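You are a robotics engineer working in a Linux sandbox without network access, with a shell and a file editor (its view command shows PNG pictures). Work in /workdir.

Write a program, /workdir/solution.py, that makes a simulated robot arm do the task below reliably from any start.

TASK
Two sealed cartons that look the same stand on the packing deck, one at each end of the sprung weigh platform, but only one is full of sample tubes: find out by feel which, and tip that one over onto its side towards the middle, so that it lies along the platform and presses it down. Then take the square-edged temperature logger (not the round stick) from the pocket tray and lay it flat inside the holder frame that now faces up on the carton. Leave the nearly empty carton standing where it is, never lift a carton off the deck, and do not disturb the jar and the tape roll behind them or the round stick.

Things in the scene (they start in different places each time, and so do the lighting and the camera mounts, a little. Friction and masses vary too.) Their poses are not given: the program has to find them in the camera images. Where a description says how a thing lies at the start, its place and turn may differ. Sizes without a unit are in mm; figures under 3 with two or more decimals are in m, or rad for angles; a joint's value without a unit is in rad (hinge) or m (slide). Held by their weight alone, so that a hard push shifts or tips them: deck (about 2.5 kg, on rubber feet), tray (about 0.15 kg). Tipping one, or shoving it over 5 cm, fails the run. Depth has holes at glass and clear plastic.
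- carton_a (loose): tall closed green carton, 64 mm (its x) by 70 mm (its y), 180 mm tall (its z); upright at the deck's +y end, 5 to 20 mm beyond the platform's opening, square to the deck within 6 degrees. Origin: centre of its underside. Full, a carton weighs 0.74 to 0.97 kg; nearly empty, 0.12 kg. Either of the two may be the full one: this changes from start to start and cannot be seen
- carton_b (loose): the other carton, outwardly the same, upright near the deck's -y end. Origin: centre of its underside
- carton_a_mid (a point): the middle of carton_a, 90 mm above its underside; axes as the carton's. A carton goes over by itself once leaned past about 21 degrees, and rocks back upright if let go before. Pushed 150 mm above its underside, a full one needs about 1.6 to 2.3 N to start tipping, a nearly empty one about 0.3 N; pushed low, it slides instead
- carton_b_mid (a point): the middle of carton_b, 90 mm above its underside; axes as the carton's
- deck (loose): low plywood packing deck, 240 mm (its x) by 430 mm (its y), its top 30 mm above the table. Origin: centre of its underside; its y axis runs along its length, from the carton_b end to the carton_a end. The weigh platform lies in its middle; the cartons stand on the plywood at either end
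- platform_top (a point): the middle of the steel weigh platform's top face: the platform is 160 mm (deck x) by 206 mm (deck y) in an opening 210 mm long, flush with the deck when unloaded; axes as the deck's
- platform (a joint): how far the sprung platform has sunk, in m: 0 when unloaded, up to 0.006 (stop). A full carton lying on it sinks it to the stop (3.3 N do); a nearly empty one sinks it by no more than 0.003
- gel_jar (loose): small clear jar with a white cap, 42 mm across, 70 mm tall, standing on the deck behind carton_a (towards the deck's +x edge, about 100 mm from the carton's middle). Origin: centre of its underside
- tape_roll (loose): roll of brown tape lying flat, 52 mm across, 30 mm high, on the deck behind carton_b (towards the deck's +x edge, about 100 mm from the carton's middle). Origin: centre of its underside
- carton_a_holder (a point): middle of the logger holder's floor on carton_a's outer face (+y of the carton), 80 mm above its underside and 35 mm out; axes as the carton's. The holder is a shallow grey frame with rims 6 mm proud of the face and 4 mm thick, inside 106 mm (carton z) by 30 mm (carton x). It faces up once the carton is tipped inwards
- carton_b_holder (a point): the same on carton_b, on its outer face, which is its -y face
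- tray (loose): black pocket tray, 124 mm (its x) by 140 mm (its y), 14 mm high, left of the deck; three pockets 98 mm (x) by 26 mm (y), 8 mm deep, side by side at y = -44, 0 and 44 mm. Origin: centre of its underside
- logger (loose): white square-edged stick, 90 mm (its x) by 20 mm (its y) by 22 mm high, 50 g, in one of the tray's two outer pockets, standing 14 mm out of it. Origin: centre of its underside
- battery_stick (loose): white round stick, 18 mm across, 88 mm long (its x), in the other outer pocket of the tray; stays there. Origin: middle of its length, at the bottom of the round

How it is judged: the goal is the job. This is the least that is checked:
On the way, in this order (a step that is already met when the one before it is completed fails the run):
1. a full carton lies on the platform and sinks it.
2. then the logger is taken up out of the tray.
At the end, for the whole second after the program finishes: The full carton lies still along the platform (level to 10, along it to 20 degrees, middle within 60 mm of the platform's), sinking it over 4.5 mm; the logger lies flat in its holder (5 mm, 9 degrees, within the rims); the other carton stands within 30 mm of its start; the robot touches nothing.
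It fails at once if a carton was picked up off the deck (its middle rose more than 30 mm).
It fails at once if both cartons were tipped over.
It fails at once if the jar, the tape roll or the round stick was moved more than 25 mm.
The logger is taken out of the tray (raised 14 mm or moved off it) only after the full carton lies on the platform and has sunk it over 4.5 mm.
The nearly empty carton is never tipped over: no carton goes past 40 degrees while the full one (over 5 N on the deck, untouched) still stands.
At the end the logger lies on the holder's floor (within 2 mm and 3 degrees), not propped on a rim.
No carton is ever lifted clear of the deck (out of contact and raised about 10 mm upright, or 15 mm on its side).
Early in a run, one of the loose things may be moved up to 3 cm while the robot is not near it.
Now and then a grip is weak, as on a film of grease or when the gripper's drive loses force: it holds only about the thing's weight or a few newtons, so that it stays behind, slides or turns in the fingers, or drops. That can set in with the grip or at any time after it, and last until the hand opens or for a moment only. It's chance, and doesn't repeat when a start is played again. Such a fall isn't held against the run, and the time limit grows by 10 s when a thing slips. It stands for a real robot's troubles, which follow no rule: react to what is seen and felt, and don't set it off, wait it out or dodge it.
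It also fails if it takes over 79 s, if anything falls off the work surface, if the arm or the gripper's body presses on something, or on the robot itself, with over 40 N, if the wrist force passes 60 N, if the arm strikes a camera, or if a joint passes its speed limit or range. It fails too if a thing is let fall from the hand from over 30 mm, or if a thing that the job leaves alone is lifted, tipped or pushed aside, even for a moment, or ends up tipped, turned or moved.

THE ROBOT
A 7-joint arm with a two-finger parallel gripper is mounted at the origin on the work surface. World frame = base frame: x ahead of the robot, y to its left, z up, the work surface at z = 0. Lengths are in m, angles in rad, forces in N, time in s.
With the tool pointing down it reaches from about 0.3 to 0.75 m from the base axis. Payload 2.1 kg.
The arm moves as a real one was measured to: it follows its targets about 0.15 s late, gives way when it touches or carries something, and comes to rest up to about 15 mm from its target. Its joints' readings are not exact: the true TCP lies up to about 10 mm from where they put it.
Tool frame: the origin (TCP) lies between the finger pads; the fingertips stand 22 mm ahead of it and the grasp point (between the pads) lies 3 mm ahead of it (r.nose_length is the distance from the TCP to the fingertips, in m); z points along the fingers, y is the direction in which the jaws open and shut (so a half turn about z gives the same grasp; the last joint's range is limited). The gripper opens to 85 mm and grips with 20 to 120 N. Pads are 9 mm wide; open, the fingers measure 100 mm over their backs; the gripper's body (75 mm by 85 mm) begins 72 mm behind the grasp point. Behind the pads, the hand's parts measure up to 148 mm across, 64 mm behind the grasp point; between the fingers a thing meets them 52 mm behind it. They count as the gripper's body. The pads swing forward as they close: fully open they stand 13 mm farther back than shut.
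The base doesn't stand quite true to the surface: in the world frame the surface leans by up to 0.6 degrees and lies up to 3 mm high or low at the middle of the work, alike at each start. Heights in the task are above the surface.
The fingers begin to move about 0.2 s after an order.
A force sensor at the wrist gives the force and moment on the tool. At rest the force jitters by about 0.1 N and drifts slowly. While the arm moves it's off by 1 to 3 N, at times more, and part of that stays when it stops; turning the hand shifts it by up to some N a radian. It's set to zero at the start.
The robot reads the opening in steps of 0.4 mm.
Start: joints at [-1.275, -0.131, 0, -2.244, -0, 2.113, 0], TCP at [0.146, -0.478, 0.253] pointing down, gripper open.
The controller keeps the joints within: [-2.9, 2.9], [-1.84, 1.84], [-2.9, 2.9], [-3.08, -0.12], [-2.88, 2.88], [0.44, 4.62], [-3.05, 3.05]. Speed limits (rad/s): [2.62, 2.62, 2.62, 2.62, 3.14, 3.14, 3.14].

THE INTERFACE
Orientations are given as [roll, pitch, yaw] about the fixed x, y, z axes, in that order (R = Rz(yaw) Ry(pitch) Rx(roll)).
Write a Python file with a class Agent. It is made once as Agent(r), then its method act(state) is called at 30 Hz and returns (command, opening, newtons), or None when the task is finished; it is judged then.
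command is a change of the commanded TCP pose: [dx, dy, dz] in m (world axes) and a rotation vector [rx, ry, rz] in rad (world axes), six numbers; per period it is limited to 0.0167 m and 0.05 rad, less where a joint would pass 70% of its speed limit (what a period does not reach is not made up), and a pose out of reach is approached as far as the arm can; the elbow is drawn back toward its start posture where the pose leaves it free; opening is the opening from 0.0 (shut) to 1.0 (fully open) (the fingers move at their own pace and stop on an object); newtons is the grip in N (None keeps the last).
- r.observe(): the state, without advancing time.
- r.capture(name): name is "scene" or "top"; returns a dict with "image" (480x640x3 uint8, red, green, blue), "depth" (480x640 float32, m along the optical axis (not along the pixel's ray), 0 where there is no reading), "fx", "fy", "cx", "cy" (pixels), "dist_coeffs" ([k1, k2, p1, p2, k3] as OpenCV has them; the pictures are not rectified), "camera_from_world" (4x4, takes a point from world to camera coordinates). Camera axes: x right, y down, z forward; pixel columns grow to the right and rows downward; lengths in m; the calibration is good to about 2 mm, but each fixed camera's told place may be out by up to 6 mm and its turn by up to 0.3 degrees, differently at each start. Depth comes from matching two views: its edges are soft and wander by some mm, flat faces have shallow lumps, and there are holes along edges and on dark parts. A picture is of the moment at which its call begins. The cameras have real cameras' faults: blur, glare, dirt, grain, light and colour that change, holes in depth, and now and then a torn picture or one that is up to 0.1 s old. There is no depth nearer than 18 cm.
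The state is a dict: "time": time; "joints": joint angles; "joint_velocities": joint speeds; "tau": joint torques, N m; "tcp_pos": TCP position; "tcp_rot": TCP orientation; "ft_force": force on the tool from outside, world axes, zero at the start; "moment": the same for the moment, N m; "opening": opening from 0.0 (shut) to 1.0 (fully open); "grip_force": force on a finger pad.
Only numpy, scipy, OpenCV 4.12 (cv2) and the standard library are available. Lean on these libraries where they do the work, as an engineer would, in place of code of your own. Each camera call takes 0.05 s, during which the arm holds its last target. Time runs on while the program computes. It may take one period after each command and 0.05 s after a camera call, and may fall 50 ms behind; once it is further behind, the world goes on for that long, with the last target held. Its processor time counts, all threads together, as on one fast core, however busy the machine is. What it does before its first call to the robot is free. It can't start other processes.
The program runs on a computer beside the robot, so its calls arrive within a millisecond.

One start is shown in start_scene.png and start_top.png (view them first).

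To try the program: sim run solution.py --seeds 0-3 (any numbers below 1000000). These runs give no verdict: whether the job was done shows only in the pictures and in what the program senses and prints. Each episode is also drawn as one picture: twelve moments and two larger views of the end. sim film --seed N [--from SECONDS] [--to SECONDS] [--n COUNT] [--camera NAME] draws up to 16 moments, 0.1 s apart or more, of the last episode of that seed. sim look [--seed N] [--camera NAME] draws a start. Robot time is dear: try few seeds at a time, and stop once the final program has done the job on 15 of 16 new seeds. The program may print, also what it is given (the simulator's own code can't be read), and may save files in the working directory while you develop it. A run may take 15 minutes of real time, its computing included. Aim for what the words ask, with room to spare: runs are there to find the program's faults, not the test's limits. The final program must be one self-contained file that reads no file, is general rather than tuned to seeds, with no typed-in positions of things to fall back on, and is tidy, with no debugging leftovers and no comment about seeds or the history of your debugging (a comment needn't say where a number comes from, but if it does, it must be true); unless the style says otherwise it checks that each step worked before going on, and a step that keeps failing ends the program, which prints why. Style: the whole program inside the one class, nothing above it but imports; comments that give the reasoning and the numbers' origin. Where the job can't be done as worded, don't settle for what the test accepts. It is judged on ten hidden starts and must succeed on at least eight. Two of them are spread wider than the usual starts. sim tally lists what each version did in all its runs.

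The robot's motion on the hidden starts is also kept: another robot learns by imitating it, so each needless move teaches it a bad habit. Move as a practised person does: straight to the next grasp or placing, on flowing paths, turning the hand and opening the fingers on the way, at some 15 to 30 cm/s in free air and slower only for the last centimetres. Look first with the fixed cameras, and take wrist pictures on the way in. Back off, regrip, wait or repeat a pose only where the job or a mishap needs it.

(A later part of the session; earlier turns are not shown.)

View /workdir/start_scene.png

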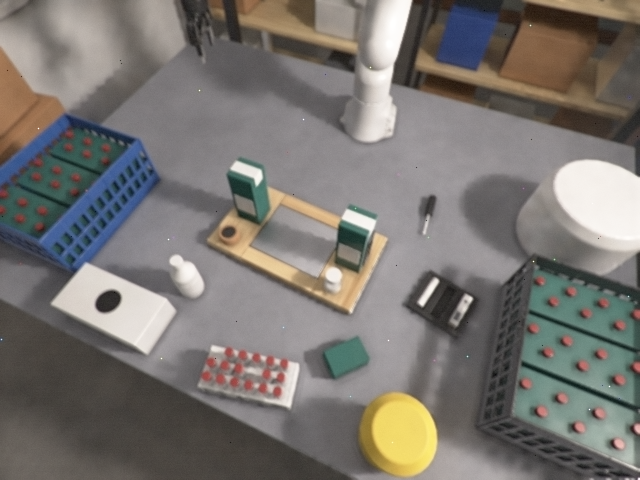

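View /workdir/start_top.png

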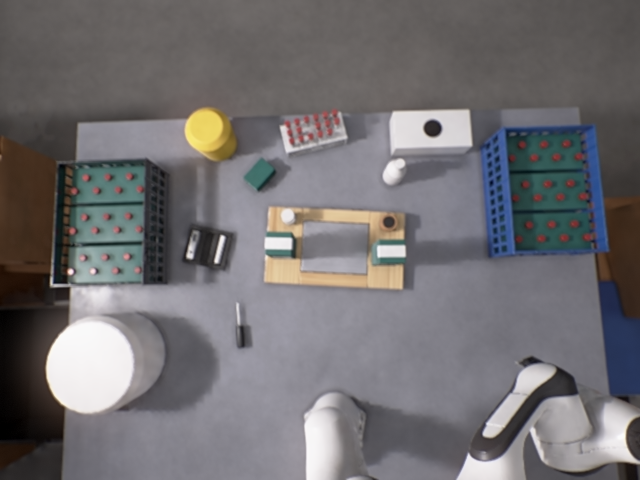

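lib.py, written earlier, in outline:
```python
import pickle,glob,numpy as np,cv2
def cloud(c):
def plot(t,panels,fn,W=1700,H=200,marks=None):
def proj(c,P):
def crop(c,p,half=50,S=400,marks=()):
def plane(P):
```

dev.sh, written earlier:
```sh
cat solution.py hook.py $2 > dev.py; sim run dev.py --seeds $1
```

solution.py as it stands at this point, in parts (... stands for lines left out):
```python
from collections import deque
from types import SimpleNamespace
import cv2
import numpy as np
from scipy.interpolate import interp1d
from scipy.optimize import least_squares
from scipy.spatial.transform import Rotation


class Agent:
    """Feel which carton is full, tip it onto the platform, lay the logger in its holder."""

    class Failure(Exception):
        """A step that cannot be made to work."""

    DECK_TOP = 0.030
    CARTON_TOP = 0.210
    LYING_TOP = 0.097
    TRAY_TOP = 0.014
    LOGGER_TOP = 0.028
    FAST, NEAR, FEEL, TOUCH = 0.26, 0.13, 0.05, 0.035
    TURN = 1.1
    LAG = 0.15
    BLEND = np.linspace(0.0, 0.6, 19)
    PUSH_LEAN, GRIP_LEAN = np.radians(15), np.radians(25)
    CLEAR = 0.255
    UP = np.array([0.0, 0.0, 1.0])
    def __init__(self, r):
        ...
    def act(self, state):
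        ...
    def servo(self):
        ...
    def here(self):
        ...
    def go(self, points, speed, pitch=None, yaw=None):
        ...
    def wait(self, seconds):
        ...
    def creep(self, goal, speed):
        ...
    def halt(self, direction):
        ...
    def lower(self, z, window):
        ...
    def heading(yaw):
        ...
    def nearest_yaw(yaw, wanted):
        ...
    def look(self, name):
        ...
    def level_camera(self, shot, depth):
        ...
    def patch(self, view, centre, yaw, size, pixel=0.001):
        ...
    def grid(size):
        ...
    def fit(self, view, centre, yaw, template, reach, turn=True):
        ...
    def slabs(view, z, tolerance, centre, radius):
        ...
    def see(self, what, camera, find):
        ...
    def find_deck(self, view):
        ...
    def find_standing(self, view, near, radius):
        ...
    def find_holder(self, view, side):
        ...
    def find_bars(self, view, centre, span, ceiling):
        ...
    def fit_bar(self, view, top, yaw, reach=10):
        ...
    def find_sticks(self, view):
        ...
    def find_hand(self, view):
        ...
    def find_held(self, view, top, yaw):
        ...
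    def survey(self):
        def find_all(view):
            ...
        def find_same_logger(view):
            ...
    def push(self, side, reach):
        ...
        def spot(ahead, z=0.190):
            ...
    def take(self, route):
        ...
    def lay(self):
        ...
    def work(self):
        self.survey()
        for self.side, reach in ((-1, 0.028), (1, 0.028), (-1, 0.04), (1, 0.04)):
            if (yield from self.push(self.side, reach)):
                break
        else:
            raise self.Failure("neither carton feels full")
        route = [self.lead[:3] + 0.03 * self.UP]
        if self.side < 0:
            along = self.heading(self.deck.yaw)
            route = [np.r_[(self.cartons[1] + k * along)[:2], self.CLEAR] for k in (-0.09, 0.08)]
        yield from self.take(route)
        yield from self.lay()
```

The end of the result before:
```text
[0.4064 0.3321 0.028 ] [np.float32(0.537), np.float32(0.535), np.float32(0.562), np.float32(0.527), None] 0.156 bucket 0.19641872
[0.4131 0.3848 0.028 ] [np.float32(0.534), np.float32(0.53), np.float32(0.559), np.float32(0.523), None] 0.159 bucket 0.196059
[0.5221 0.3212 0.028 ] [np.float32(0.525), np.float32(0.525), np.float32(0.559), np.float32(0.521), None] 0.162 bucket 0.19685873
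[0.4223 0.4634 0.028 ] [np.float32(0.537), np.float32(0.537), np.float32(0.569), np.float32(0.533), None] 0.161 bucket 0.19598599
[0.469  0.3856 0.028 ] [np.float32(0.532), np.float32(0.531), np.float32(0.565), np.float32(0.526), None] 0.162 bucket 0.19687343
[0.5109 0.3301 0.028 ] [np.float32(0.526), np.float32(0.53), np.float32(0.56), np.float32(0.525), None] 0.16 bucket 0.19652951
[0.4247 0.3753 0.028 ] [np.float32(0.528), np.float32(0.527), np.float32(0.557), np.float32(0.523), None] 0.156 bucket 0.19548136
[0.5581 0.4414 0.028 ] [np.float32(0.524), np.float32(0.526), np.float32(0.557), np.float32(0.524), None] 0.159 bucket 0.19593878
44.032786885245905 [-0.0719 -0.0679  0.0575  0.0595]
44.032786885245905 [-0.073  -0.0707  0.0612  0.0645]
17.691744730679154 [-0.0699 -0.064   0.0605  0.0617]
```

```bash
cd /workdir; cat > solution.py <<'E'
from collections import deque
from types import SimpleNamespace

import cv2
import numpy as np
from scipy.interpolate import interp1d
from scipy.optimize import least_squares
from scipy.spatial.transform import Rotation


class Agent:
    """Feel which carton is full, tip it onto the platform, lay the logger in its holder.

    The job is a generator that act() advances once a period. It steers a lead point for the
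    fingertips along straight legs; servo() rounds those into one flowing path.
    Positions are as the cameras see them, with heights above the table. `offset` is what has
    been learnt so far about the difference between that and the joints' readings.
    A carton's `side` is -1 at the deck's -y end and +1 at its +y end.
    """

    class Failure(Exception):
        """A step that cannot be made to work."""

    # Heights above the table, from the sizes in the task.
    DECK_TOP = 0.030
    CARTON_TOP = 0.210
    LYING_TOP = 0.097   # deck + 70 mm, less half the platform's 6 mm: one end stays on the plywood
    TRAY_TOP = 0.014
    LOGGER_TOP = 0.028  # in its pocket
    CLEAR = 0.265       # over a standing carton, with room for the logger and for rounded corners

    FAST, NEAR, FEEL, TOUCH = 0.26, 0.14, 0.055, 0.035  # m/s
    TURN = 1.1                                          # rad/s, under the 1.5 that a command allows
    LAG = 0.15                                          # s, the arm behind its target
    BLEND = np.linspace(0.0, 0.8, 25)  # s; longer than the arm's own sway (about 0.65 s a swing)

    PUSH_LEAN = np.radians(15)  # the pads lead, so the wider links behind them stay off the carton
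    GRIP_LEAN = np.radians(25)  # half the held logger shows to the top camera from under the wrist
    GRIP_DEPTH = 0.009          # fingertips below the logger's top: 13 mm above its underside
    GRIP_FORCE = 40.0
    UP = np.array([0.0, 0.0, 1.0])

    def __init__(self, r):
        cv2.setNumThreads(1)
        self.r = r
        self.cameras = {}
        self.offset = np.zeros(3)
        self.opening = 1.0
        self.bias = np.zeros(6)
        self.early = 0.0
        self.trail = deque(maxlen=45)
        self.holder = None
        self.height_known = False
        self.job = self.work()

    # ------------------------------------------------------------------ moving

    def act(self, state):
        self.state = state
        self.rot = Rotation.from_euler("xyz", state["tcp_rot"])
        self.tip = state["tcp_pos"] + self.rot.apply(self.UP) * self.r.nose_length
        if not self.trail:
            self.sent_pos, self.sent_rot = np.array(state["tcp_pos"]), self.rot
            self.lead = np.r_[self.tip, state["tcp_rot"][0] % (2 * np.pi), state["tcp_rot"][1:]]
            self.trail.append((state["time"] - 1 / 30, self.lead.copy()))
        self.dt = min(state["time"] - self.trail[-1][0], 0.1)
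        try:
            next(self.job)
        except StopIteration:
            return None
        except self.Failure as why:
            print("Stopped:", why)
            return None
        return self.servo(), self.opening, self.GRIP_FORCE

    def servo(self):
        """Follow a moving average of the lead point, and trim out where the arm falls short."""
        now = self.state["time"]
        self.trail.append((now, self.lead - np.r_[self.offset, 0, 0, 0]))
        times, poses = map(np.array, zip(*self.trail))
        past = interp1d(times, poses, axis=0, bounds_error=False, fill_value=(poses[0], poses[-1]))
        weights = np.sin(np.pi * self.BLEND / self.BLEND[-1])
        aim, due = (np.average(past(t - self.BLEND), 0, weights) for t in (now + self.early, now - self.LAG))
        turn_error = Rotation.from_euler("xyz", due[3:]) * self.rot.inv()
        self.error = np.r_[due[:3] - self.tip, turn_error.as_rotvec()]
        # The arm rests up to 15 mm off its target. A gain of 4 /s rings at speed, so the
        # trim is gentle there and firmer for the last centimetres.
        speed = np.linalg.norm(aim[:3] - due[:3]) / self.LAG
        gain = np.interp(speed, [0.05, 0.15], [3.2, 1.6])
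        limit = np.repeat([0.02, 0.06], 3)
        self.bias = np.clip(self.bias + gain * self.dt * self.error, -limit, limit)
        rot = Rotation.from_rotvec(self.bias[3:]) * Rotation.from_euler("xyz", aim[3:])
        pos = aim[:3] + self.bias[:3] - rot.apply(self.UP) * self.r.nose_length
        # Staying inside the limits per period keeps sent_pos and sent_rot equal to the controller's.
        step, turn = pos - self.sent_pos, (rot * self.sent_rot.inv()).as_rotvec()
        step *= min(1.0, 0.016 / (np.linalg.norm(step) + 1e-9))
        turn *= min(1.0, 0.045 / (np.linalg.norm(turn) + 1e-9))
        self.sent_pos = self.sent_pos + step
        self.sent_rot = Rotation.from_rotvec(turn) * self.sent_rot
        return np.r_[step, turn]

    @property
    def here(self):
        """The fingertips, where the cameras would see them."""
        return self.tip + self.offset

    @property
    def gap(self):
        return self.state["opening"] * 0.085

    def go(self, points, speed, angles=None):
        """Lead through the points, turning evenly on the way. Ends before the hand arrives."""
        points = np.vstack([self.lead[:3], points])
        along = np.r_[0, np.cumsum(np.linalg.norm(np.diff(points, axis=0), axis=1) + 1e-9)]
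        path = interp1d(along / along[-1], points, axis=0)
        start = self.lead[3:].copy()
        turn = np.zeros(3) if angles is None else angles - start
        duration = max(along[-1] / speed, np.linalg.norm(turn) / self.TURN)
        share = 0.0
        while share < 1.0:
            share = min(1.0, share + self.dt / duration)
            self.lead = np.r_[path(share), start + share * turn]
            yield

    def wait(self, seconds, until=lambda: False):
        end = self.state["time"] + seconds
        while self.state["time"] < end and not until():
            yield

    def arrive(self, points, speed):
        yield from self.go(points, speed)
        yield from self.wait(self.BLEND[-1] + self.LAG)

    def halt(self, direction, back=0.0):
        """Give up the travel still under way along a direction, and ease back from a contact."""
        for _, pose in self.trail:
            pose[:3] += direction * (direction @ (self.tip - pose[:3]) - back)
        self.lead[:3] += direction * (direction @ (self.here - self.lead[:3]) - back)

    def lower(self, floor, expected):
        """Go slowly down to floor; return whether something stopped the hand before.

        Below the expected height a sudden 2.5 N is a touch; the reading's error changes more
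        slowly than that. Higher up it takes 12 N, which presses a skewed logger flat on the way.
        """
        forces = deque(maxlen=12)
        start = self.state["ft_force"][2]
        for _ in self.arrive(np.r_[self.lead[:2], floor], self.TOUCH):
            force = self.state["ft_force"][2]
            forces.append(force)
            sudden = force - np.median(forces) > 2.5 or force - start > 6.0
            pads = self.opening > 0 and self.state["grip_force"] > 0.5
            if pads or force - start > 12.0 or (sudden and self.here[2] < expected):
                return True
            yield
        return False

    def over(self, goal):
        """Via points that clear the standing cartons between the lead point and a goal."""
        start, vias = self.lead[:3], []
        span = np.linalg.norm((goal - start)[:2]) + 1e-9
        way = np.r_[(goal - start)[:2] / span, 0.0]
        for carton in self.cartons.values():
            along = (carton - start) @ way
            # Half a carton's diagonal (47 mm) and half the hand (74 mm).
            if 0.03 < along < span and np.linalg.norm((carton - start - along * way)[:2]) < 0.125:
                vias += [max(along - 0.11, 0.0), min(along + 0.10, span)]
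        return [np.r_[(start + d * way)[:2], self.CLEAR] for d in sorted(vias)]

    # ------------------------------------------------------------------ cameras

    @staticmethod
    def heading(yaw):
        return np.array([np.cos(yaw), np.sin(yaw), 0.0])

    @staticmethod
    def nearest_yaw(yaw, wanted):
        """Of yaw and its half turns, the one nearest to wanted."""
        return wanted + (yaw - wanted + np.pi / 2) % np.pi - np.pi / 2

    def local(self, pos, thing):
        """How far pos lies along and across a thing, from its middle."""
        return np.array([(pos - thing.pos) @ self.heading(thing.yaw + turn) for turn in (0, np.pi / 2)])

    def look(self, name):
        shot = self.r.capture(name)
        depth = np.where(shot["depth"] > 0, shot["depth"], np.float32("nan"))
        if name not in self.cameras:
            self.cameras[name] = self.level_camera(shot, depth)
        cam = self.cameras[name]
        points = cv2.transform(cam.rays * depth[..., None], cam.pose[:3])
        return SimpleNamespace(cam=cam, image=shot["image"], points=points)

    def glance(self, name):
        """Look while moving. The target stands still meanwhile, so it is first sent a little ahead."""
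        self.early = 0.03
        yield
        self.early = 0.0
        return self.look(name)

    def see(self, camera, find, tries=3):
        """Look again if a picture is torn or otherwise useless; None if it stays so."""
        for _ in range(tries):
            found = find((yield from self.glance(camera)))
            if found is not None:
                return found
        return None

    def level_camera(self, shot, depth):
        """A camera's rays, and its pose corrected so that it sees the table at z = 0."""
        matrix = np.array([[shot["fx"], 0, shot["cx"]], [0, shot["fy"], shot["cy"]], [0, 0, 1]])
        lens = np.array(shot["dist_coeffs"], float)
        rays = cv2.initInverseRectificationMap(matrix, lens, None, np.eye(3), depth.shape[::-1], cv2.CV_32FC2)[0]
        rays = np.dstack([rays, np.ones_like(depth)])
        pose = np.linalg.inv(shot["camera_from_world"])
        p = cv2.transform(rays[::4, ::4] * depth[::4, ::4, None], pose[:3]).reshape(-1, 3)
        p = p[(p[:, 0] > 0.2) & (np.hypot(p[:, 0], p[:, 1]) < 0.75) & (abs(p[:, 1]) < 0.45) & (abs(p[:, 2]) < 0.04)]
        middle = np.r_[p[:, :2].mean(0), 0.0]
        terms = np.c_[p[:, :2] - middle[:2], np.ones(len(p))]
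        above = p[:, 2] - np.median(p[:, 2])
        for tolerance in (0.012, 0.008, 0.006):  # closing in on twice the depth's 3 mm noise
            table = abs(above) < tolerance
            plane = np.linalg.lstsq(terms[table], p[table, 2], rcond=None)[0]
            above = p[:, 2] - terms @ plane
        level = np.eye(4)
        level[:3, :3] = Rotation.from_rotvec([-plane[1], plane[0], 0]).as_matrix()
        level[:3, 3] = middle - level[:3, :3] @ (middle + plane[2] * self.UP)
        return SimpleNamespace(matrix=matrix, lens=lens, rays=rays, pose=level @ pose)

    def patch(self, view, centre, yaw, size, pixel=0.001):
        """Whiteness and height, resampled on the level plane through centre; columns run along yaw."""
        u, v = self.heading(yaw) * pixel, self.heading(yaw + np.pi / 2) * pixel
        corner = centre - u * (size[0] - 1) / 2 - v * (size[1] - 1) / 2
        plane = np.linalg.inv(view.cam.pose)[:3] @ np.vstack([np.c_[u, v, corner], [0, 0, 1]])
        maps = cv2.initUndistortRectifyMap(view.cam.matrix, view.cam.lens, np.linalg.inv(plane),
                                           np.eye(3), size, cv2.CV_32FC1)
        red, green, blue = cv2.split(cv2.remap(view.image, *maps, cv2.INTER_LINEAR))
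        white = np.minimum(np.minimum(red, green), blue).astype(np.float32)
        return white, cv2.remap(view.points, *maps, cv2.INTER_NEAREST)[..., 2]

    @staticmethod
    def grid(size):
        return np.meshgrid(*(np.arange(n) - (n - 1) / 2 for n in size))

    def fit(self, view, centre, yaw, template, reach, turn=True):
        """Match a template (1 mm a pixel) within reach mm of a guess: pos, yaw and correlation."""
        template = cv2.GaussianBlur(np.float32(template), (0, 0), 2.0)
        size = np.array(template.shape[::-1])
        white, _ = self.patch(view, centre, yaw, tuple(size + 2 * reach))
        _, match, _, corner = cv2.minMaxLoc(cv2.matchTemplate(white, template, cv2.TM_CCOEFF_NORMED))
        warp = np.float32([[1, 0, corner[0]], [0, 1, corner[1]]])
        if turn:
            try:
                match, warp = cv2.findTransformECC(template, white, warp, cv2.MOTION_EUCLIDEAN,
                                                   (cv2.TERM_CRITERIA_COUNT | cv2.TERM_CRITERIA_EPS, 25, 1e-4))
            except cv2.error:  # raised when nothing in the picture resembles the template
                match = 0.0
        du, dv = (warp @ np.r_[(size - 1) / 2, 1] - (size - 1) / 2 - reach) / 1000
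        centre = centre + du * self.heading(yaw) + dv * self.heading(yaw + np.pi / 2)
        return SimpleNamespace(pos=centre, yaw=yaw + np.arctan2(warp[1, 0], warp[0, 0]), match=match)

    @staticmethod
    def slabs(view, z, tolerance, centre, radius):
        """Connected flat tops at height z. Depth's soft edges make them 5 to 20 mm too small."""
        p = view.points
        mask = (abs(p[..., 2] - z) < tolerance) & (abs(p[..., 0] - centre[0]) < radius) \
            & (abs(p[..., 1] - centre[1]) < radius)
        core = cv2.morphologyEx(cv2.medianBlur(np.uint8(mask), 3), cv2.MORPH_OPEN, np.ones((3, 3), np.uint8))
        count, labels, stats, _ = cv2.connectedComponentsWithStats(core)
        labels, p, found = labels[mask], p[mask], []
        for label in range(1, count):
            if stats[label, cv2.CC_STAT_AREA] > 120:  # a third of a carton's top
                q = p[labels == label]
                _, (a, b), angle = cv2.minAreaRect(q[:, :2].copy())
                yaw = np.radians(angle + (90 if b > a else 0))
                axes = np.array([[np.cos(yaw), np.sin(yaw)], [-np.sin(yaw), np.cos(yaw)]])
                ends = np.percentile(q[:, :2] @ axes.T, [1, 99], axis=0)
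                length, width = ends[1] - ends[0]
                found.append(SimpleNamespace(pos=np.r_[ends.mean(0) @ axes, z], yaw=yaw, length=length, width=width))
        return found

    # ------------------------------------------------------------------ finding things

    def find_deck(self, view):
        """The one slab of the deck's height and size in front of the robot; yaw runs to its +y end."""
        for slab in self.slabs(view, self.DECK_TOP, 0.011, (0.5, 0.0), 0.55):
            if abs(slab.length - 0.415) < 0.04 and abs(slab.width - 0.235) < 0.03:
                slab.yaw = self.nearest_yaw(slab.yaw, np.pi / 2)
                return slab
        return None

    def find_standing(self, view, near, radius):
        """The middle of a standing carton's top."""
        tops = [s.pos for s in self.slabs(view, self.CARTON_TOP, 0.012, near, radius + 0.06)
                if 0.04 < s.width and s.length < 0.09 and np.linalg.norm((s.pos - near)[:2]) < radius]
        return min(tops, key=lambda p: np.linalg.norm(p - near), default=None)

    def find_holder(self, view):
        """The holder's floor on the tipped carton, with the carton's middle; yaw as the deck's."""
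        x, y = self.grid((172, 56))
        x = -self.side * x  # now towards the carton's top end
        template = 1.0 * ((x > 58) & (abs(y) < 16))  # white tape, measured in the pictures: 32 mm square
        template[(abs(x + 10) < 57) & (abs(y) < 19)] = 0.4  # grey rims, 10 mm below the middle
        template[(abs(x + 10) < 53) & (abs(y) < 15)] = 0.0
        for slab in self.slabs(view, self.LYING_TOP, 0.016, self.deck.pos, 0.25):
            if abs(slab.length - 0.175) < 0.025 and abs(slab.width - 0.06) < 0.02:
                face = self.fit(view, slab.pos, self.nearest_yaw(slab.yaw, self.deck.yaw), template, 12)
                if face.match > 0.6:
                    face.middle = face.pos
                    face.pos = face.middle + self.side * 0.010 * self.heading(face.yaw)
                    return face
        return None

    def find_bars(self, view, centre, span, ceiling):
        """White raised bars of the logger's size in a square round centre, lower than ceiling."""
        pixel, edge = 0.003, 22
        n = int(span / pixel) + 2 * edge
        white, height = self.patch(view, centre, 0.0, (n, n), pixel)
        height = cv2.medianBlur(np.nan_to_num(height), 3)
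        # Colour shows a bar on the black tray, height shows it on the bright steel.
        relief = np.log(white + 10) + height / 0.012
        best, best_yaw = np.full((n, n), -np.inf, np.float32), np.zeros((n, n))
        for yaw in np.radians(np.arange(0, 180, 10)):
            # Each 30 mm third must stand out from both flanks, and the bar must stop at both ends.
            spin = cv2.getRotationMatrix2D(((n - 1) / 2,) * 2, np.degrees(yaw), 1)
            turned = cv2.warpAffine(relief, spin, (n, n), borderMode=cv2.BORDER_REPLICATE)
            third, beyond = cv2.blur(turned, (9, 5)), cv2.blur(turned, (3, 5))
            ridge = third - np.maximum(np.roll(third, 7, 0), np.roll(third, -7, 0))
            parts = [np.roll(ridge, k, 1) for k in (-10, 0, 10)]
            parts += [1.5 * (np.roll(third, 10 * k, 1) - np.roll(beyond, 19 * k, 1)) for k in (-1, 1)]
            score = cv2.warpAffine(np.minimum.reduce(parts), spin, (n, n), flags=cv2.INTER_LINEAR | cv2.WARP_INVERSE_MAP)
            best_yaw[score > best] = yaw
            best = np.maximum(best, score)
        best[cv2.dilate(height, np.ones((7, 7), np.uint8)) > ceiling] = 0
        best = np.pad(best[edge:-edge, edge:-edge], edge)
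        peaks = np.argwhere((best == cv2.dilate(best, np.ones((15, 15), np.uint8))) & (best > 0.5))
        eye, bars = view.cam.pose[:3, 3], []
        for row, col in sorted(peaks, key=lambda k: -best[tuple(k)])[:8]:
            pos = centre + pixel * np.array([col - (n - 1) / 2, row - (n - 1) / 2, 0])
            z = np.percentile(self.patch(view, pos, best_yaw[row, col], (60, 10))[1].clip(0, ceiling), 70)
            z = height[row, col] if np.isnan(z) else z
            bar = self.fit_bar(view, eye + (pos - eye) * (z - eye[2]) / (pos[2] - eye[2]), best_yaw[row, col])
            bar.score = best[row, col]
            bars.append(bar)
        return [bar for bar in bars if bar.match > 0.6]

    def fit_bar(self, view, top, yaw, reach=10):
        """The pose of a bar's top face, and how clearly it bears the logger's dark display."""
        # The camera also sees the 14 mm of white side that stand out of a pocket.
        ray = top - view.cam.pose[:3, 3]
        shift = 14 * np.array([ray @ self.heading(yaw), ray @ self.heading(yaw + np.pi / 2)]) / ray[2]
        x, y = self.grid((116, 40))
        template = np.zeros_like(x)
        for share, shade in ((1.0, 0.6), (0.5, 0.6), (0.0, 1.0)):
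            template[(abs(x - share * shift[0]) < 45) & (abs(y - share * shift[1]) < 10)] = shade
        bar = self.fit(view, top, yaw, template, reach)
        # Middle line against the edges: about +0.2 at the display, -0.2 along the round stick.
        white = cv2.blur(self.patch(view, bar.pos, bar.yaw, (76, 17))[0], (11, 3))
        bar.mark = np.max(1 - white[8] / (white[[2, 14]].mean(0) + 1))
        return bar

    def find_sticks(self, view):
        """The logger and the round stick: two bars 88 mm apart, left of the deck."""
        centre = np.r_[(self.deck.pos + 0.42 * self.heading(self.deck.yaw))[:2], self.LOGGER_TOP]
        bars = self.find_bars(view, centre, 0.66, 0.045)
        for i, a in enumerate(bars):
            for b in bars[:i]:
                if abs(np.linalg.norm(a.pos - b.pos) - 0.088) < 0.014:
                    # The logger also stands 4 mm higher, which settles it if glare hides the display.
                    logger, stick = sorted((a, b), key=lambda bar: -bar.mark - bar.pos[2] / 0.04)
                    return self.fit_bar(view, np.r_[logger.pos[:2], self.LOGGER_TOP], logger.yaw), stick
        return None

    def find_logger_near(self, view, reach):
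        bar = self.fit_bar(view, self.logger.pos, self.logger.yaw, reach)
        return bar if bar.match > 0.65 else None

    def find_logger_anywhere(self, view):
        bars = [bar for bar in self.find_bars(view, np.r_[self.deck.pos[:2] + [0, 0.12], 0.06], 0.9, 0.145)
                if 0.28 < np.linalg.norm(bar.pos[:2]) < 0.76 and bar.pos[2] > 0.012
                and np.linalg.norm(bar.pos - self.stick.pos) > 0.02]
        return max(bars, key=lambda bar: bar.score * bar.match, default=None)

    def find_hand(self, view):
        """How far the gripper is seen from where it is believed to be.

        Its base shows in depth as a cylinder 75 mm across, 150 to 185 mm behind the fingertips.
        """
        p = view.points.reshape(-1, 3)
        base = self.here - 0.167 * self.rot.apply(self.UP)
        p = self.rot.apply(p[abs(p[:, 2] - base[2]) < 0.05] - base, inverse=True)
        p = p[(abs(p[:, 2]) < 0.018) & (np.hypot(p[:, 0], p[:, 1]) < 0.065), :2]
        if len(p) < 60:
            return np.zeros(3)
        circle = least_squares(lambda c: np.linalg.norm(p - c, axis=1) - 0.0375, [0.0, 0.0],
                               loss="cauchy", f_scale=0.0015)
        if np.median(abs(circle.fun)) > 0.002 or np.linalg.norm(circle.x) > 0.025:
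            return np.zeros(3)
        return self.rot.apply(np.r_[circle.x, 0.0]) * [1, 1, 0]

    def find_by_end(self, view, top):
        """The middle of the logger's top, from the end that shows from under the leaning hand."""
        yaw = self.lead[5]
        x, y = self.grid((36, 40))
        end = self.fit(view, top + 0.040 * self.heading(yaw), yaw, (x < 5) & (abs(y) < 10), 16, turn=False)
        print("  end", end.match, (end.pos - 0.040 * self.heading(yaw) - top) * 1000)
        return end.pos - 0.040 * self.heading(yaw) if end.match > 0.6 else None

    def find_held(self, view):
        """How far the held logger is seen from where it is believed to be."""
        top = self.here + self.GRIP_DEPTH * self.UP
        seen = self.find_by_end(view, top)
        return None if seen is None else seen - top

    # ------------------------------------------------------------------ the steps

    def survey(self):
        def find_all(view):
            self.deck = self.find_deck(view)
            if self.deck is None:
                return None
            # A carton's middle lies 105 + 12 + 35 mm from the platform's.
            ends = {side: self.deck.pos + side * 0.152 * self.heading(self.deck.yaw) for side in (-1, 1)}
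            cartons = {side: self.find_standing(view, end, 0.09) for side, end in ends.items()}
            sticks = self.find_sticks(view)
            return None if sticks is None or any(c is None for c in cartons.values()) else (cartons, *sticks)

        def find_from_above(view):
            logger = self.find_logger_near(view, 25)
            return None if logger is None else (logger, view.points[::2, ::2].reshape(-1, 3))

        found = yield from self.see("scene", find_all, tries=8)
        if found is None:
            raise self.Failure("cannot find the deck, both cartons and both sticks")
        self.cartons, self.logger, self.stick = found
        found = yield from self.see("top", find_from_above, tries=8)
        if found is None:
            raise self.Failure("the top camera does not see the logger")
        # Each camera is some mm out; they meet half way on the logger.
        half = (found[0].pos - self.logger.pos) / 2
        self.cameras["top"].pose[:3, 3] -= half
        self.cameras["scene"].pose[:3, 3] += half
        for pos in (self.deck.pos, self.logger.pos, self.stick.pos, *self.cartons.values()):
            pos += half
        self.obstacles = found[1][abs(found[1][:, 2] - 0.14) < 0.09] - half

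    def feel(self, inward, goal):
        """Creep against a carton. Return the push it takes in N (0 if not reached)."""
        axis = np.cross(self.UP, inward)
        free, pushes = deque(maxlen=6), []
        for _ in self.arrive(goal, self.FEEL):
            # The wrist force is out by as much as the push, but the pads read 0 in free air and
            # their mean force on contact. Should a link touch instead, the wrist's moment
            # shows it, on a lever of about 0.25 m; under 1.2 N that could be the hand's own sway.
            moment = self.state["moment"] @ axis
            by_wrist = (moment - np.median(free or [moment])) / 0.25
            push = 2 * self.state["grip_force"] or (by_wrist if by_wrist > 1.2 else 0.0)
            if push > 0.1:
                pushes.append(push)
            else:
                free.append(moment)
            if len(pushes) == 5:
                print("  pushes", np.array(pushes), by_wrist)
                return np.median(pushes)
            yield
        return 0.0

    def try_carton(self, side):
        """Lean a carton a few degrees inwards; go on and tip it only if it feels full."""
        inward = -side * self.heading(self.deck.yaw)

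        def spot(ahead, z):
            # ahead = 0 where the pads (4.5 mm) should meet the outer face (35 mm).
            return np.r_[(self.cartons[side] + (ahead - 0.0395) * inward)[:2], z]

        # Two fingers 25 mm apart keep the carton square and forgive 20 mm to the side.
        self.opening = 0.3
        route = [spot(-0.085, 0.19)]
        if (self.here - spot(0.0, 0.0)) @ inward > 0:
            route = [np.r_[self.lead[:2], self.CLEAR], spot(-0.05, self.CLEAR), spot(-0.075, 0.2)]
        yield from self.go(route, self.FAST, [np.pi, -side * self.PUSH_LEAN, self.deck.yaw - np.pi])
        # It may have been moved since the survey; 6 mm is beyond the scatter of finding it.
        seen = self.find_standing((yield from self.glance("scene")), self.cartons[side], 0.05)
        if seen is not None and np.linalg.norm(seen - self.cartons[side]) > 0.006:
            print("  carton moved", seen - self.cartons[side])
            self.lead[:3] += seen - self.cartons[side]
            self.cartons[side] = seen
        # The pads meet it 160 mm up, between the holder's rim and the top, and rise as that spot does.
        yield from self.go(spot(-0.035, 0.182), self.NEAR)
        push = yield from self.feel(inward, spot(0.034, 0.198))
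        ahead = (self.here - spot(0.0, 0.0)) @ inward
        full = push > 0.9  # between an empty one's 0.3 N and a full one's 1.6 N or more
        print(f"Carton {'a' if side > 0 else 'b'} takes {push:.1f} N: {'full' if full else 'not full'}", ahead)
        if not full:
            self.halt(inward)
        hand = self.find_hand((yield from self.glance("scene")))
        if full:
            # It goes over after 63 mm (21 degrees at this height); the rest allows for the rounding.
            yield from self.go([spot(ahead + 0.045, 0.204), spot(ahead + 0.095, 0.21), spot(ahead + 0.1, 0.24)], 0.11)
        else:
            yield from self.go([spot(ahead - 0.03, 0.19), spot(ahead - 0.035, 0.23)], 0.11)
        print("  hand", hand)
        self.offset += hand
        self.lead[:3] += hand
        return full

    def tip_full_carton(self):
        for self.side in (-1, 1, -1, 1):
            if (yield from self.try_carton(self.side)):
                place = self.cartons.pop(self.side)
                self.obstacles = self.obstacles[np.linalg.norm((self.obstacles - place)[:, :2], axis=1) > 0.06]
                return
        raise self.Failure("neither carton feels full")

    def check_carton(self):
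        """Locate the holder, and make sure that the carton bears on the platform."""
        def find(view):
            self.deck = self.find_deck(view) or self.deck
            return self.find_holder(view)

        self.holder = yield from self.see("top", find, tries=5)
        if self.holder is None:
            raise self.Failure("the full carton is not lying on the deck, holder up")
        along, across = self.local(self.holder.middle, self.deck)
        print("  holder", self.holder.match, along, across, np.degrees(self.holder.yaw - self.deck.yaw))

    def grip_angles(self):
        """The hand's angles for taking the logger: rolled or turned round only if something is in the way."""
        near = self.obstacles - (self.logger.pos - self.GRIP_DEPTH * self.UP)
        near = near[np.hypot(near[:, 0], near[:, 1]) < 0.18]
        swept = np.vstack([near - lift * self.UP for lift in (0.0, 0.04, 0.08, 0.12)])
        yaw = self.nearest_yaw(self.logger.yaw, -np.pi / 6)

        def hits(angles):
            x, y, z = Rotation.from_euler("xyz", angles).apply(swept, inverse=True).T
            # Half the hand's size with 10 mm to spare, by distance behind the fingertips.
            wide = np.interp(-z, [0.03, 0.07, 0.11, 0.13], [0.04, 0.076, 0.076, 0.055])
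            thick = np.interp(-z, [0.03, 0.09, 0.11], [0.02, 0.03, 0.05])
            return np.count_nonzero((z < 0) & (abs(y) < wide) & (abs(x) < thick)) // 5

        # The pocket's 6 mm of play lets the logger roll this far as the pads square it.
        options = [[np.pi + np.radians(roll), -self.GRIP_LEAN, turn]
                   for turn in (yaw, yaw - np.copysign(np.pi, yaw)) if abs(turn) < 2.5
                   for roll in (0, -5, 5, -10, 10, -14, 14)]
        return min(options, key=hits)

    def take(self):
        """Grip the logger where it lies; return whether it is between the pads."""
        self.opening = 0.52  # 44 mm: 12 mm free on each side, and both tips still land on the tray
        seen = self.find_logger_near((yield from self.glance("scene")), 38)
        if seen and np.linalg.norm(seen.pos - self.logger.pos) > 0.004: print("  logger moved", seen.pos - self.logger.pos)
        self.logger = seen or self.logger
        above = self.logger.pos + 0.12 * self.UP
        yield from self.go([*self.over(above), above], self.FAST, self.grip_angles())
        yield from self.go(self.logger.pos + 0.04 * self.UP, self.NEAR)
        if self.holder is None:
            yield from self.check_carton()
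        # Hand and logger in one picture, while the hand comes straight down: the camera's errors cancel.
        view = yield from self.glance("scene")
        hand = self.find_hand(view)
        self.offset += hand
        seen = self.find_logger_near(view, 38)
        print("  hand", hand, "logger", seen and (seen.pos - self.logger.pos, seen.match), np.degrees(self.lead[3:]))
        self.logger = seen or self.logger
        self.lead[:2], self.lead[5] = self.logger.pos[:2], self.nearest_yaw(self.logger.yaw, self.lead[5])
        top = self.logger.pos[2]
        if self.height_known:
            yield from self.go(self.logger.pos + 0.006 * self.UP, 0.08)
            if (yield from self.lower(top - self.GRIP_DEPTH - 0.002, top)):
                self.halt(-self.UP, 0.003)
        else:
            # Heights may be 15 mm out and the logger shows only 14 mm: the tray is found by touch.
            yield from self.go(self.logger.pos + 0.006 * self.UP, 0.08)
            if not (yield from self.lower(self.TRAY_TOP - 0.022, top + 0.01)):
                raise self.Failure("the fingertips do not find the tray")
            print("  touch", self.here - self.logger.pos)
            # The lowest corner of a leaning pad is 2 mm below its middle.
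            self.offset[2] = self.TRAY_TOP + 0.002 + 0.025 * abs(np.sin(self.lead[3])) - self.tip[2]
            self.height_known = True
            # The pads swing 2 mm forward as they shut, and should not scrape the tray.
            self.halt(-self.UP, 0.004)
        self.opening = 0.0
        yield from self.wait(1.0, until=lambda: self.state["grip_force"] > self.GRIP_FORCE / 2 and self.gap < 0.026)
        print("  grip", self.gap, self.state["grip_force"], self.here - self.logger.pos)
        return self.holding()

    def holding(self):
        """The logger is 20 mm wide; without it the fingers shut."""
        return 0.012 < self.gap < 0.028

    def lay(self):
        """Carry the logger to the holder and set it down on its floor; return whether it got there."""
        seat = self.holder.pos + (0.022 - self.GRIP_DEPTH) * self.UP
        yield from self.go(self.lead[:3] + 0.04 * self.UP, self.NEAR)
        above = seat + 0.06 * self.UP
        route = self.over(above) or [np.r_[0.75 * self.lead[:2] + 0.25 * above[:2], above[2] + 0.01]]
        yield from self.go([*route, above], self.FAST, [np.pi, -self.GRIP_LEAN, self.holder.yaw - np.pi])
        yield from self.go(seat + 0.022 * self.UP, 0.1)
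        yield from self.wait(0.6, until=lambda: np.linalg.norm((self.here - seat)[:2]) < 0.004)
        for _ in range(3):
            # The rims leave 5 mm to each side and the joints' readings are out by more.
            seen = yield from self.see("top", self.find_held)
            if seen is not None:
                self.offset += seen
            yield from self.go(seat + 0.012 * self.UP, self.TOUCH)
            if not (yield from self.lower(seat[2] - 0.014, seat[2] + 0.011)):
                return False
            self.halt(-self.UP)
            seen = yield from self.see("top", self.find_held)
            along, across = self.local(self.here + (0 if seen is None else seen), self.holder)
            print("  down", along, across, (self.here - seat) * 1000)
            if abs(along) < 0.0065 and abs(across) < 0.0035:
                break
            yield from self.go(self.lead[:3] + 0.015 * self.UP, self.NEAR)
            yield from self.arrive(seat + 0.016 * self.UP, self.FEEL)
        return True

    def while_holding(self, step):
        """Run a step, but break it off if the logger is lost."""
        while self.holding():
            try:
                yield next(step)
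            except StopIteration as done:
                return done.value
        print("The logger slipped out of the fingers")
        return False

    def let_go(self):
        """Open, and draw back along the fingers until the cameras see the whole logger."""
        self.opening = 0.48
        yield from self.wait(0.6, until=lambda: self.gap > 0.024)
        yield from self.go(self.lead[:3] - 0.11 * self.rot.apply(self.UP), 0.2)
        yield from self.wait(0.75)

    def seated(self):
        """Whether the logger lies within the rims (8 mm of play along, 5 across; 1.5 for the cameras)."""
        top = self.holder.pos + 0.022 * self.UP
        pos = yield from self.see("top", lambda view: self.find_by_end(view, top))
        if pos is None:
            return False
        along, across = self.local(pos, self.holder)
        bar = self.fit_bar((yield from self.glance("scene")), pos, self.holder.yaw)
        far_end = across + 0.08 * np.sin(bar.yaw - self.holder.yaw) if bar.match > 0.65 else across
        print("  seated", along, across, far_end, bar.match, bar.mark)
        return abs(along) < 0.0095 and max(abs(across), abs(far_end)) < 0.0065

    def search(self):
        """Find the logger after a mishap; step out of the top camera's way only if need be."""
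        yield from self.wait(0.8)
        for hidden in (False, True):
            if hidden:
                yield from self.arrive([np.r_[self.lead[:2], 0.3], np.r_[0.3 * self.heading(1.0)[:2], 0.32]], self.FAST)
            for camera in ("scene", "top"):
                seen = yield from self.see(camera, self.find_logger_anywhere, tries=1 + hidden)
                if seen is not None:
                    print("  found", camera, seen)
                    self.logger = seen
                    return
        raise self.Failure("the logger is not to be seen within reach")

    def work(self):
        yield from self.survey()
        yield from self.tip_full_carton()
        for _ in range(4):
            if (yield from self.take()):
                laid = yield from self.while_holding(self.lay())
                if self.holding():
                    yield from self.let_go()
                    if laid and (yield from self.seated()):
                        print("Done: the logger lies in the holder of the full carton")
                        return
            else:
                yield from self.let_go()
            yield from self.search()
        raise self.Failure("the logger would not go into the holder")
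E
cat > off.py <<'E'
from lib import *
import time,solution
class Fake:
    nose_length=.022
    def __init__(s,caps): s.c={n:[c for m,c in caps if m==n] for n in('top','scene')};s.i={'top':0,'scene':0}
    def capture(s,n): s.i[n]+=1;return s.c[n][(s.i[n]-1)%len(s.c[n])]
if __name__=='__main__':
  for f in sorted(glob.glob('data/c*')):
    d=pickle.load(open(f,'rb'));A=solution.Agent(Fake(d['caps']));t=time.process_time();list(A.survey());print(f,'%.2f'%(time.process_time()-t),A.r.i,A.logger.pos,A.logger.mark,A.stick.pos,A.stick.mark,np.degrees(A.grip_angles()))
    for cam in('scene','top'):
        t=time.process_time();b=A.find_logger_anywhere(A.look(cam));print('   ',(b.pos-A.logger.pos)*1000,'%.2f'%(time.process_time()-t),end='')
    A.logger=A.stick;t=time.process_time();print(np.degrees(A.grip_angles()),time.process_time()-t)
E
python3 off.py && sh dev.sh 1-2
```

```text
data/c00_870.pkl 0.19 {'top': 1, 'scene': 1} [0.4215 0.2471 0.028 ] 0.2841745 [0.3995 0.3327 0.0184] -0.20853496 [180.     -25.      14.0698]
    [-0.2936 -0.3175 -0.4022] 0.10    [-0.1997 -0.1031  0.3936] 0.08[180.     -25.      13.5479] 0.0005470069999999883
data/c01_869.pkl 0.19 {'top': 1, 'scene': 1} [0.4206 0.2992 0.028 ] 0.23135352 [0.4091 0.3857 0.0223] -0.121510625 [180.     -25.       6.2233]
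    [-1.9553 -0.1237 -2.9498] 0.08    [ 0.3016 -0.1397  0.7161] 0.08[180.     -25.       5.6882] 0.0007531680000001373
data/c02_874.pkl 0.17 {'top': 1, 'scene': 1} [0.5095 0.2333 0.028 ] 0.21546048 [0.518  0.3221 0.0209] -0.1108073 [180.     -25.      -6.5518]
    [-1.0435  0.2987 -1.8651] 0.09    [-0.2013  0.2966 -1.6392] 0.07[180.     -25.      -6.9552] 0.0005120189999998637
data/c03_873.pkl 0.17 {'top': 1, 'scene': 1} [0.4168 0.3759 0.028 ] 0.26172668 [0.4193 0.4645 0.0237] -0.22108698 [180.     -25.      -0.2459]
    [-0.5709  0.111  -0.6224] 0.08    [-0.0057  0.5485 -1.9671] 0.08[180.   -25.    -0.42] 0.0008474380000000892
data/c04_2722.pkl 0.16 {'top': 1, 'scene': 1} [0.4777 0.3008 0.028 ] 0.28471053 [0.4662 0.3863 0.0237] -0.17347574 [180.     -25.       6.2771]
    [0.274  0.2242 0.8579] 0.07    [ 0.3338  0.4983 -2.0038] 0.07[180.     -25.       5.3321] 0.0005941000000002639
data/c05_2728.pkl 0.15 {'top': 1, 'scene': 1} [0.5109 0.3303 0.028 ] 0.16414374 [0.5168 0.2436 0.024 ] -0.10607183 [180.     -25.       1.8077]
    [-0.5346 -0.2021 -0.9166] 0.07    [-0.2438 -0.991   3.4582] 0.06[180.    -25.      0.818] 0.00041516000000019204
data/c06_2725.pkl 0.18 {'top': 1, 'scene': 1} [0.4055 0.2889 0.028 ] 0.23497486 [0.4204 0.3763 0.0218] -0.22183943 [180.     -25.      -8.1996]
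    [ 1.0869 -0.1105  1.5292] 0.10    [-0.3067 -0.1264  0.846 ] 0.09[180.     -25.      -8.8229] 0.0006551839999997533
data/c07_2731.pkl 0.20 {'top': 1, 'scene': 1} [0.5639 0.3585 0.028 ] 0.26495963 [0.5554 0.4426 0.0229] -0.22137165 [180.     -25.       4.1459]
    [ 0.1247 -0.3302  0.1908] 0.08    [ 0.2154  0.4788 -1.9556] 0.09[180.     -25.       3.4965] 0.0010174229999999618
seed 1: ran (19.12 s)
  peaks (forces smoothed over 0.04 s; joint_speed as a share of its limit): {'wrist_N': 9.91, 'joint_speed': 0.29}
  printed:
      pushes [0.2547 0.2915 0.1425 0.2139 0.1529] 0.014911454978593586
    Carton b takes 0.2 N: not full -0.009510641534607657
      hand [-0.0063  0.0122  0.    ]
      pushes [1.9709 0.6338 1.8613 1.1801 1.2847] 1.7138054626443076
    Carton a takes 1.3 N: full 0.002065498159234968
      hand [-0.0028 -0.0011  0.    ]
      holder 0.957398474533507 0.018581005370369386 0.01525944591926595 -1.708639801472537
      hand [-0.0005 -0.0047 -0.    ] logger (array([ 0.0002, -0.0001,  0.    ]), 0.9466726055058264) [180.     -25.      -0.1712]
      touch [ 0.0004  0.0002 -0.0128]
      grip 0.017691744730679155 41.304772483805785 [ 0.0031  0.0044 -0.0092]
      end 0.8881025910377502 [0.3796 6.3132 0.    ]
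      end 0.902416467666626 [ 1.2247 -0.7072  0.    ]
      down -0.0015640001678607148 -0.0022097320870998745 [ 1.3145 -0.2318  0.5659]
      end 0.9045599699020386 [ 3.4153 -1.1558  0.    ]
      seated -0.0019999999999999944 -0.003000000000000004 0.0032588194025379743 0.8943059210470977 0.08069104
    Done: the logger lies in the holder of the full carton
    ex/r_15394_11367.pkl
seed 2: ran (27.87 s, 0.07 s of it while the program computed)
  peaks (forces smoothed over 0.04 s; joint_speed as a share of its limit): {'wrist_N': 9.09, 'joint_speed': 0.7}
  printed:
      pushes [0.2342 0.8171 1.7092 1.2077 1.7307] 1.6183642046991402
    Carton b takes 1.2 N: full -0.006999306428512892
      hand [0.0006 0.0094 0.    ]
      holder 0.8637134366534727 -0.020971291802225785 0.007989286307245193 -4.614337312898203
      hand [-0.0037 -0.0074 -0.    ] logger (array([ 0.0002, -0.    ,  0.    ]), 0.9316147683985112) [180.     -25.      14.0351]
      touch [ 0.001  -0.0004 -0.0087]
      grip 0.0 0.0 [-0.0019 -0.0004  0.007 ]
      found scene namespace(pos=array([0.4229, 0.248 , 0.0276]), yaw=0.24556820602314053, match=0.9288649065144994, mark=0.29532796, score=1.701847)
      hand [0.0007 0.0021 0.    ] logger (array([-0.0002, -0.    ,  0.    ]), 0.9295543642146784) [180.     -25.      14.2258]
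      grip 0.017298594847775177 40.504877909843344 [ 0.0086 -0.0004 -0.0122]
      end 0.6449140310287476 [-16.1398   2.1229   0.    ]
      end 0.6328738331794739 [19.8705  9.2825  0.    ]
      down 0.017636490806843524 -0.019441248026379736 [4.0904 1.436  4.0167]
      end 0.6546376347541809 [19.8705  9.2825  0.    ]
      end 0.6837592124938965 [0.3109 0.9504 0.    ]
      down 0.0059870977942392285 -0.00943952580398667 [10.5222  1.8053  4.8149]
      end 0.745993435382843 [0.3109 0.9504 0.    ]
      end 0.7096492648124695 [ 0.6396 -1.2613  0.    ]
      down 0.003159501586414143 -0.008431171668201239 [8.3561 1.6431 4.5778]
      end 0.9570321440696716 [-0.6751  7.5858  0.    ]
      seated 0.006999999999999988 0.003000000000000012 0.002528350209655395 0.7978205074569215 -0.021475911
    Done: the logger lies in the holder of the full carton
    ex/r_15406_11368.pkl
seed 1 drawn, picture: /workdir/pics/film_14_1.png
seed 2 drawn, picture: /workdir/pics/film_14_2.png
2 run
```

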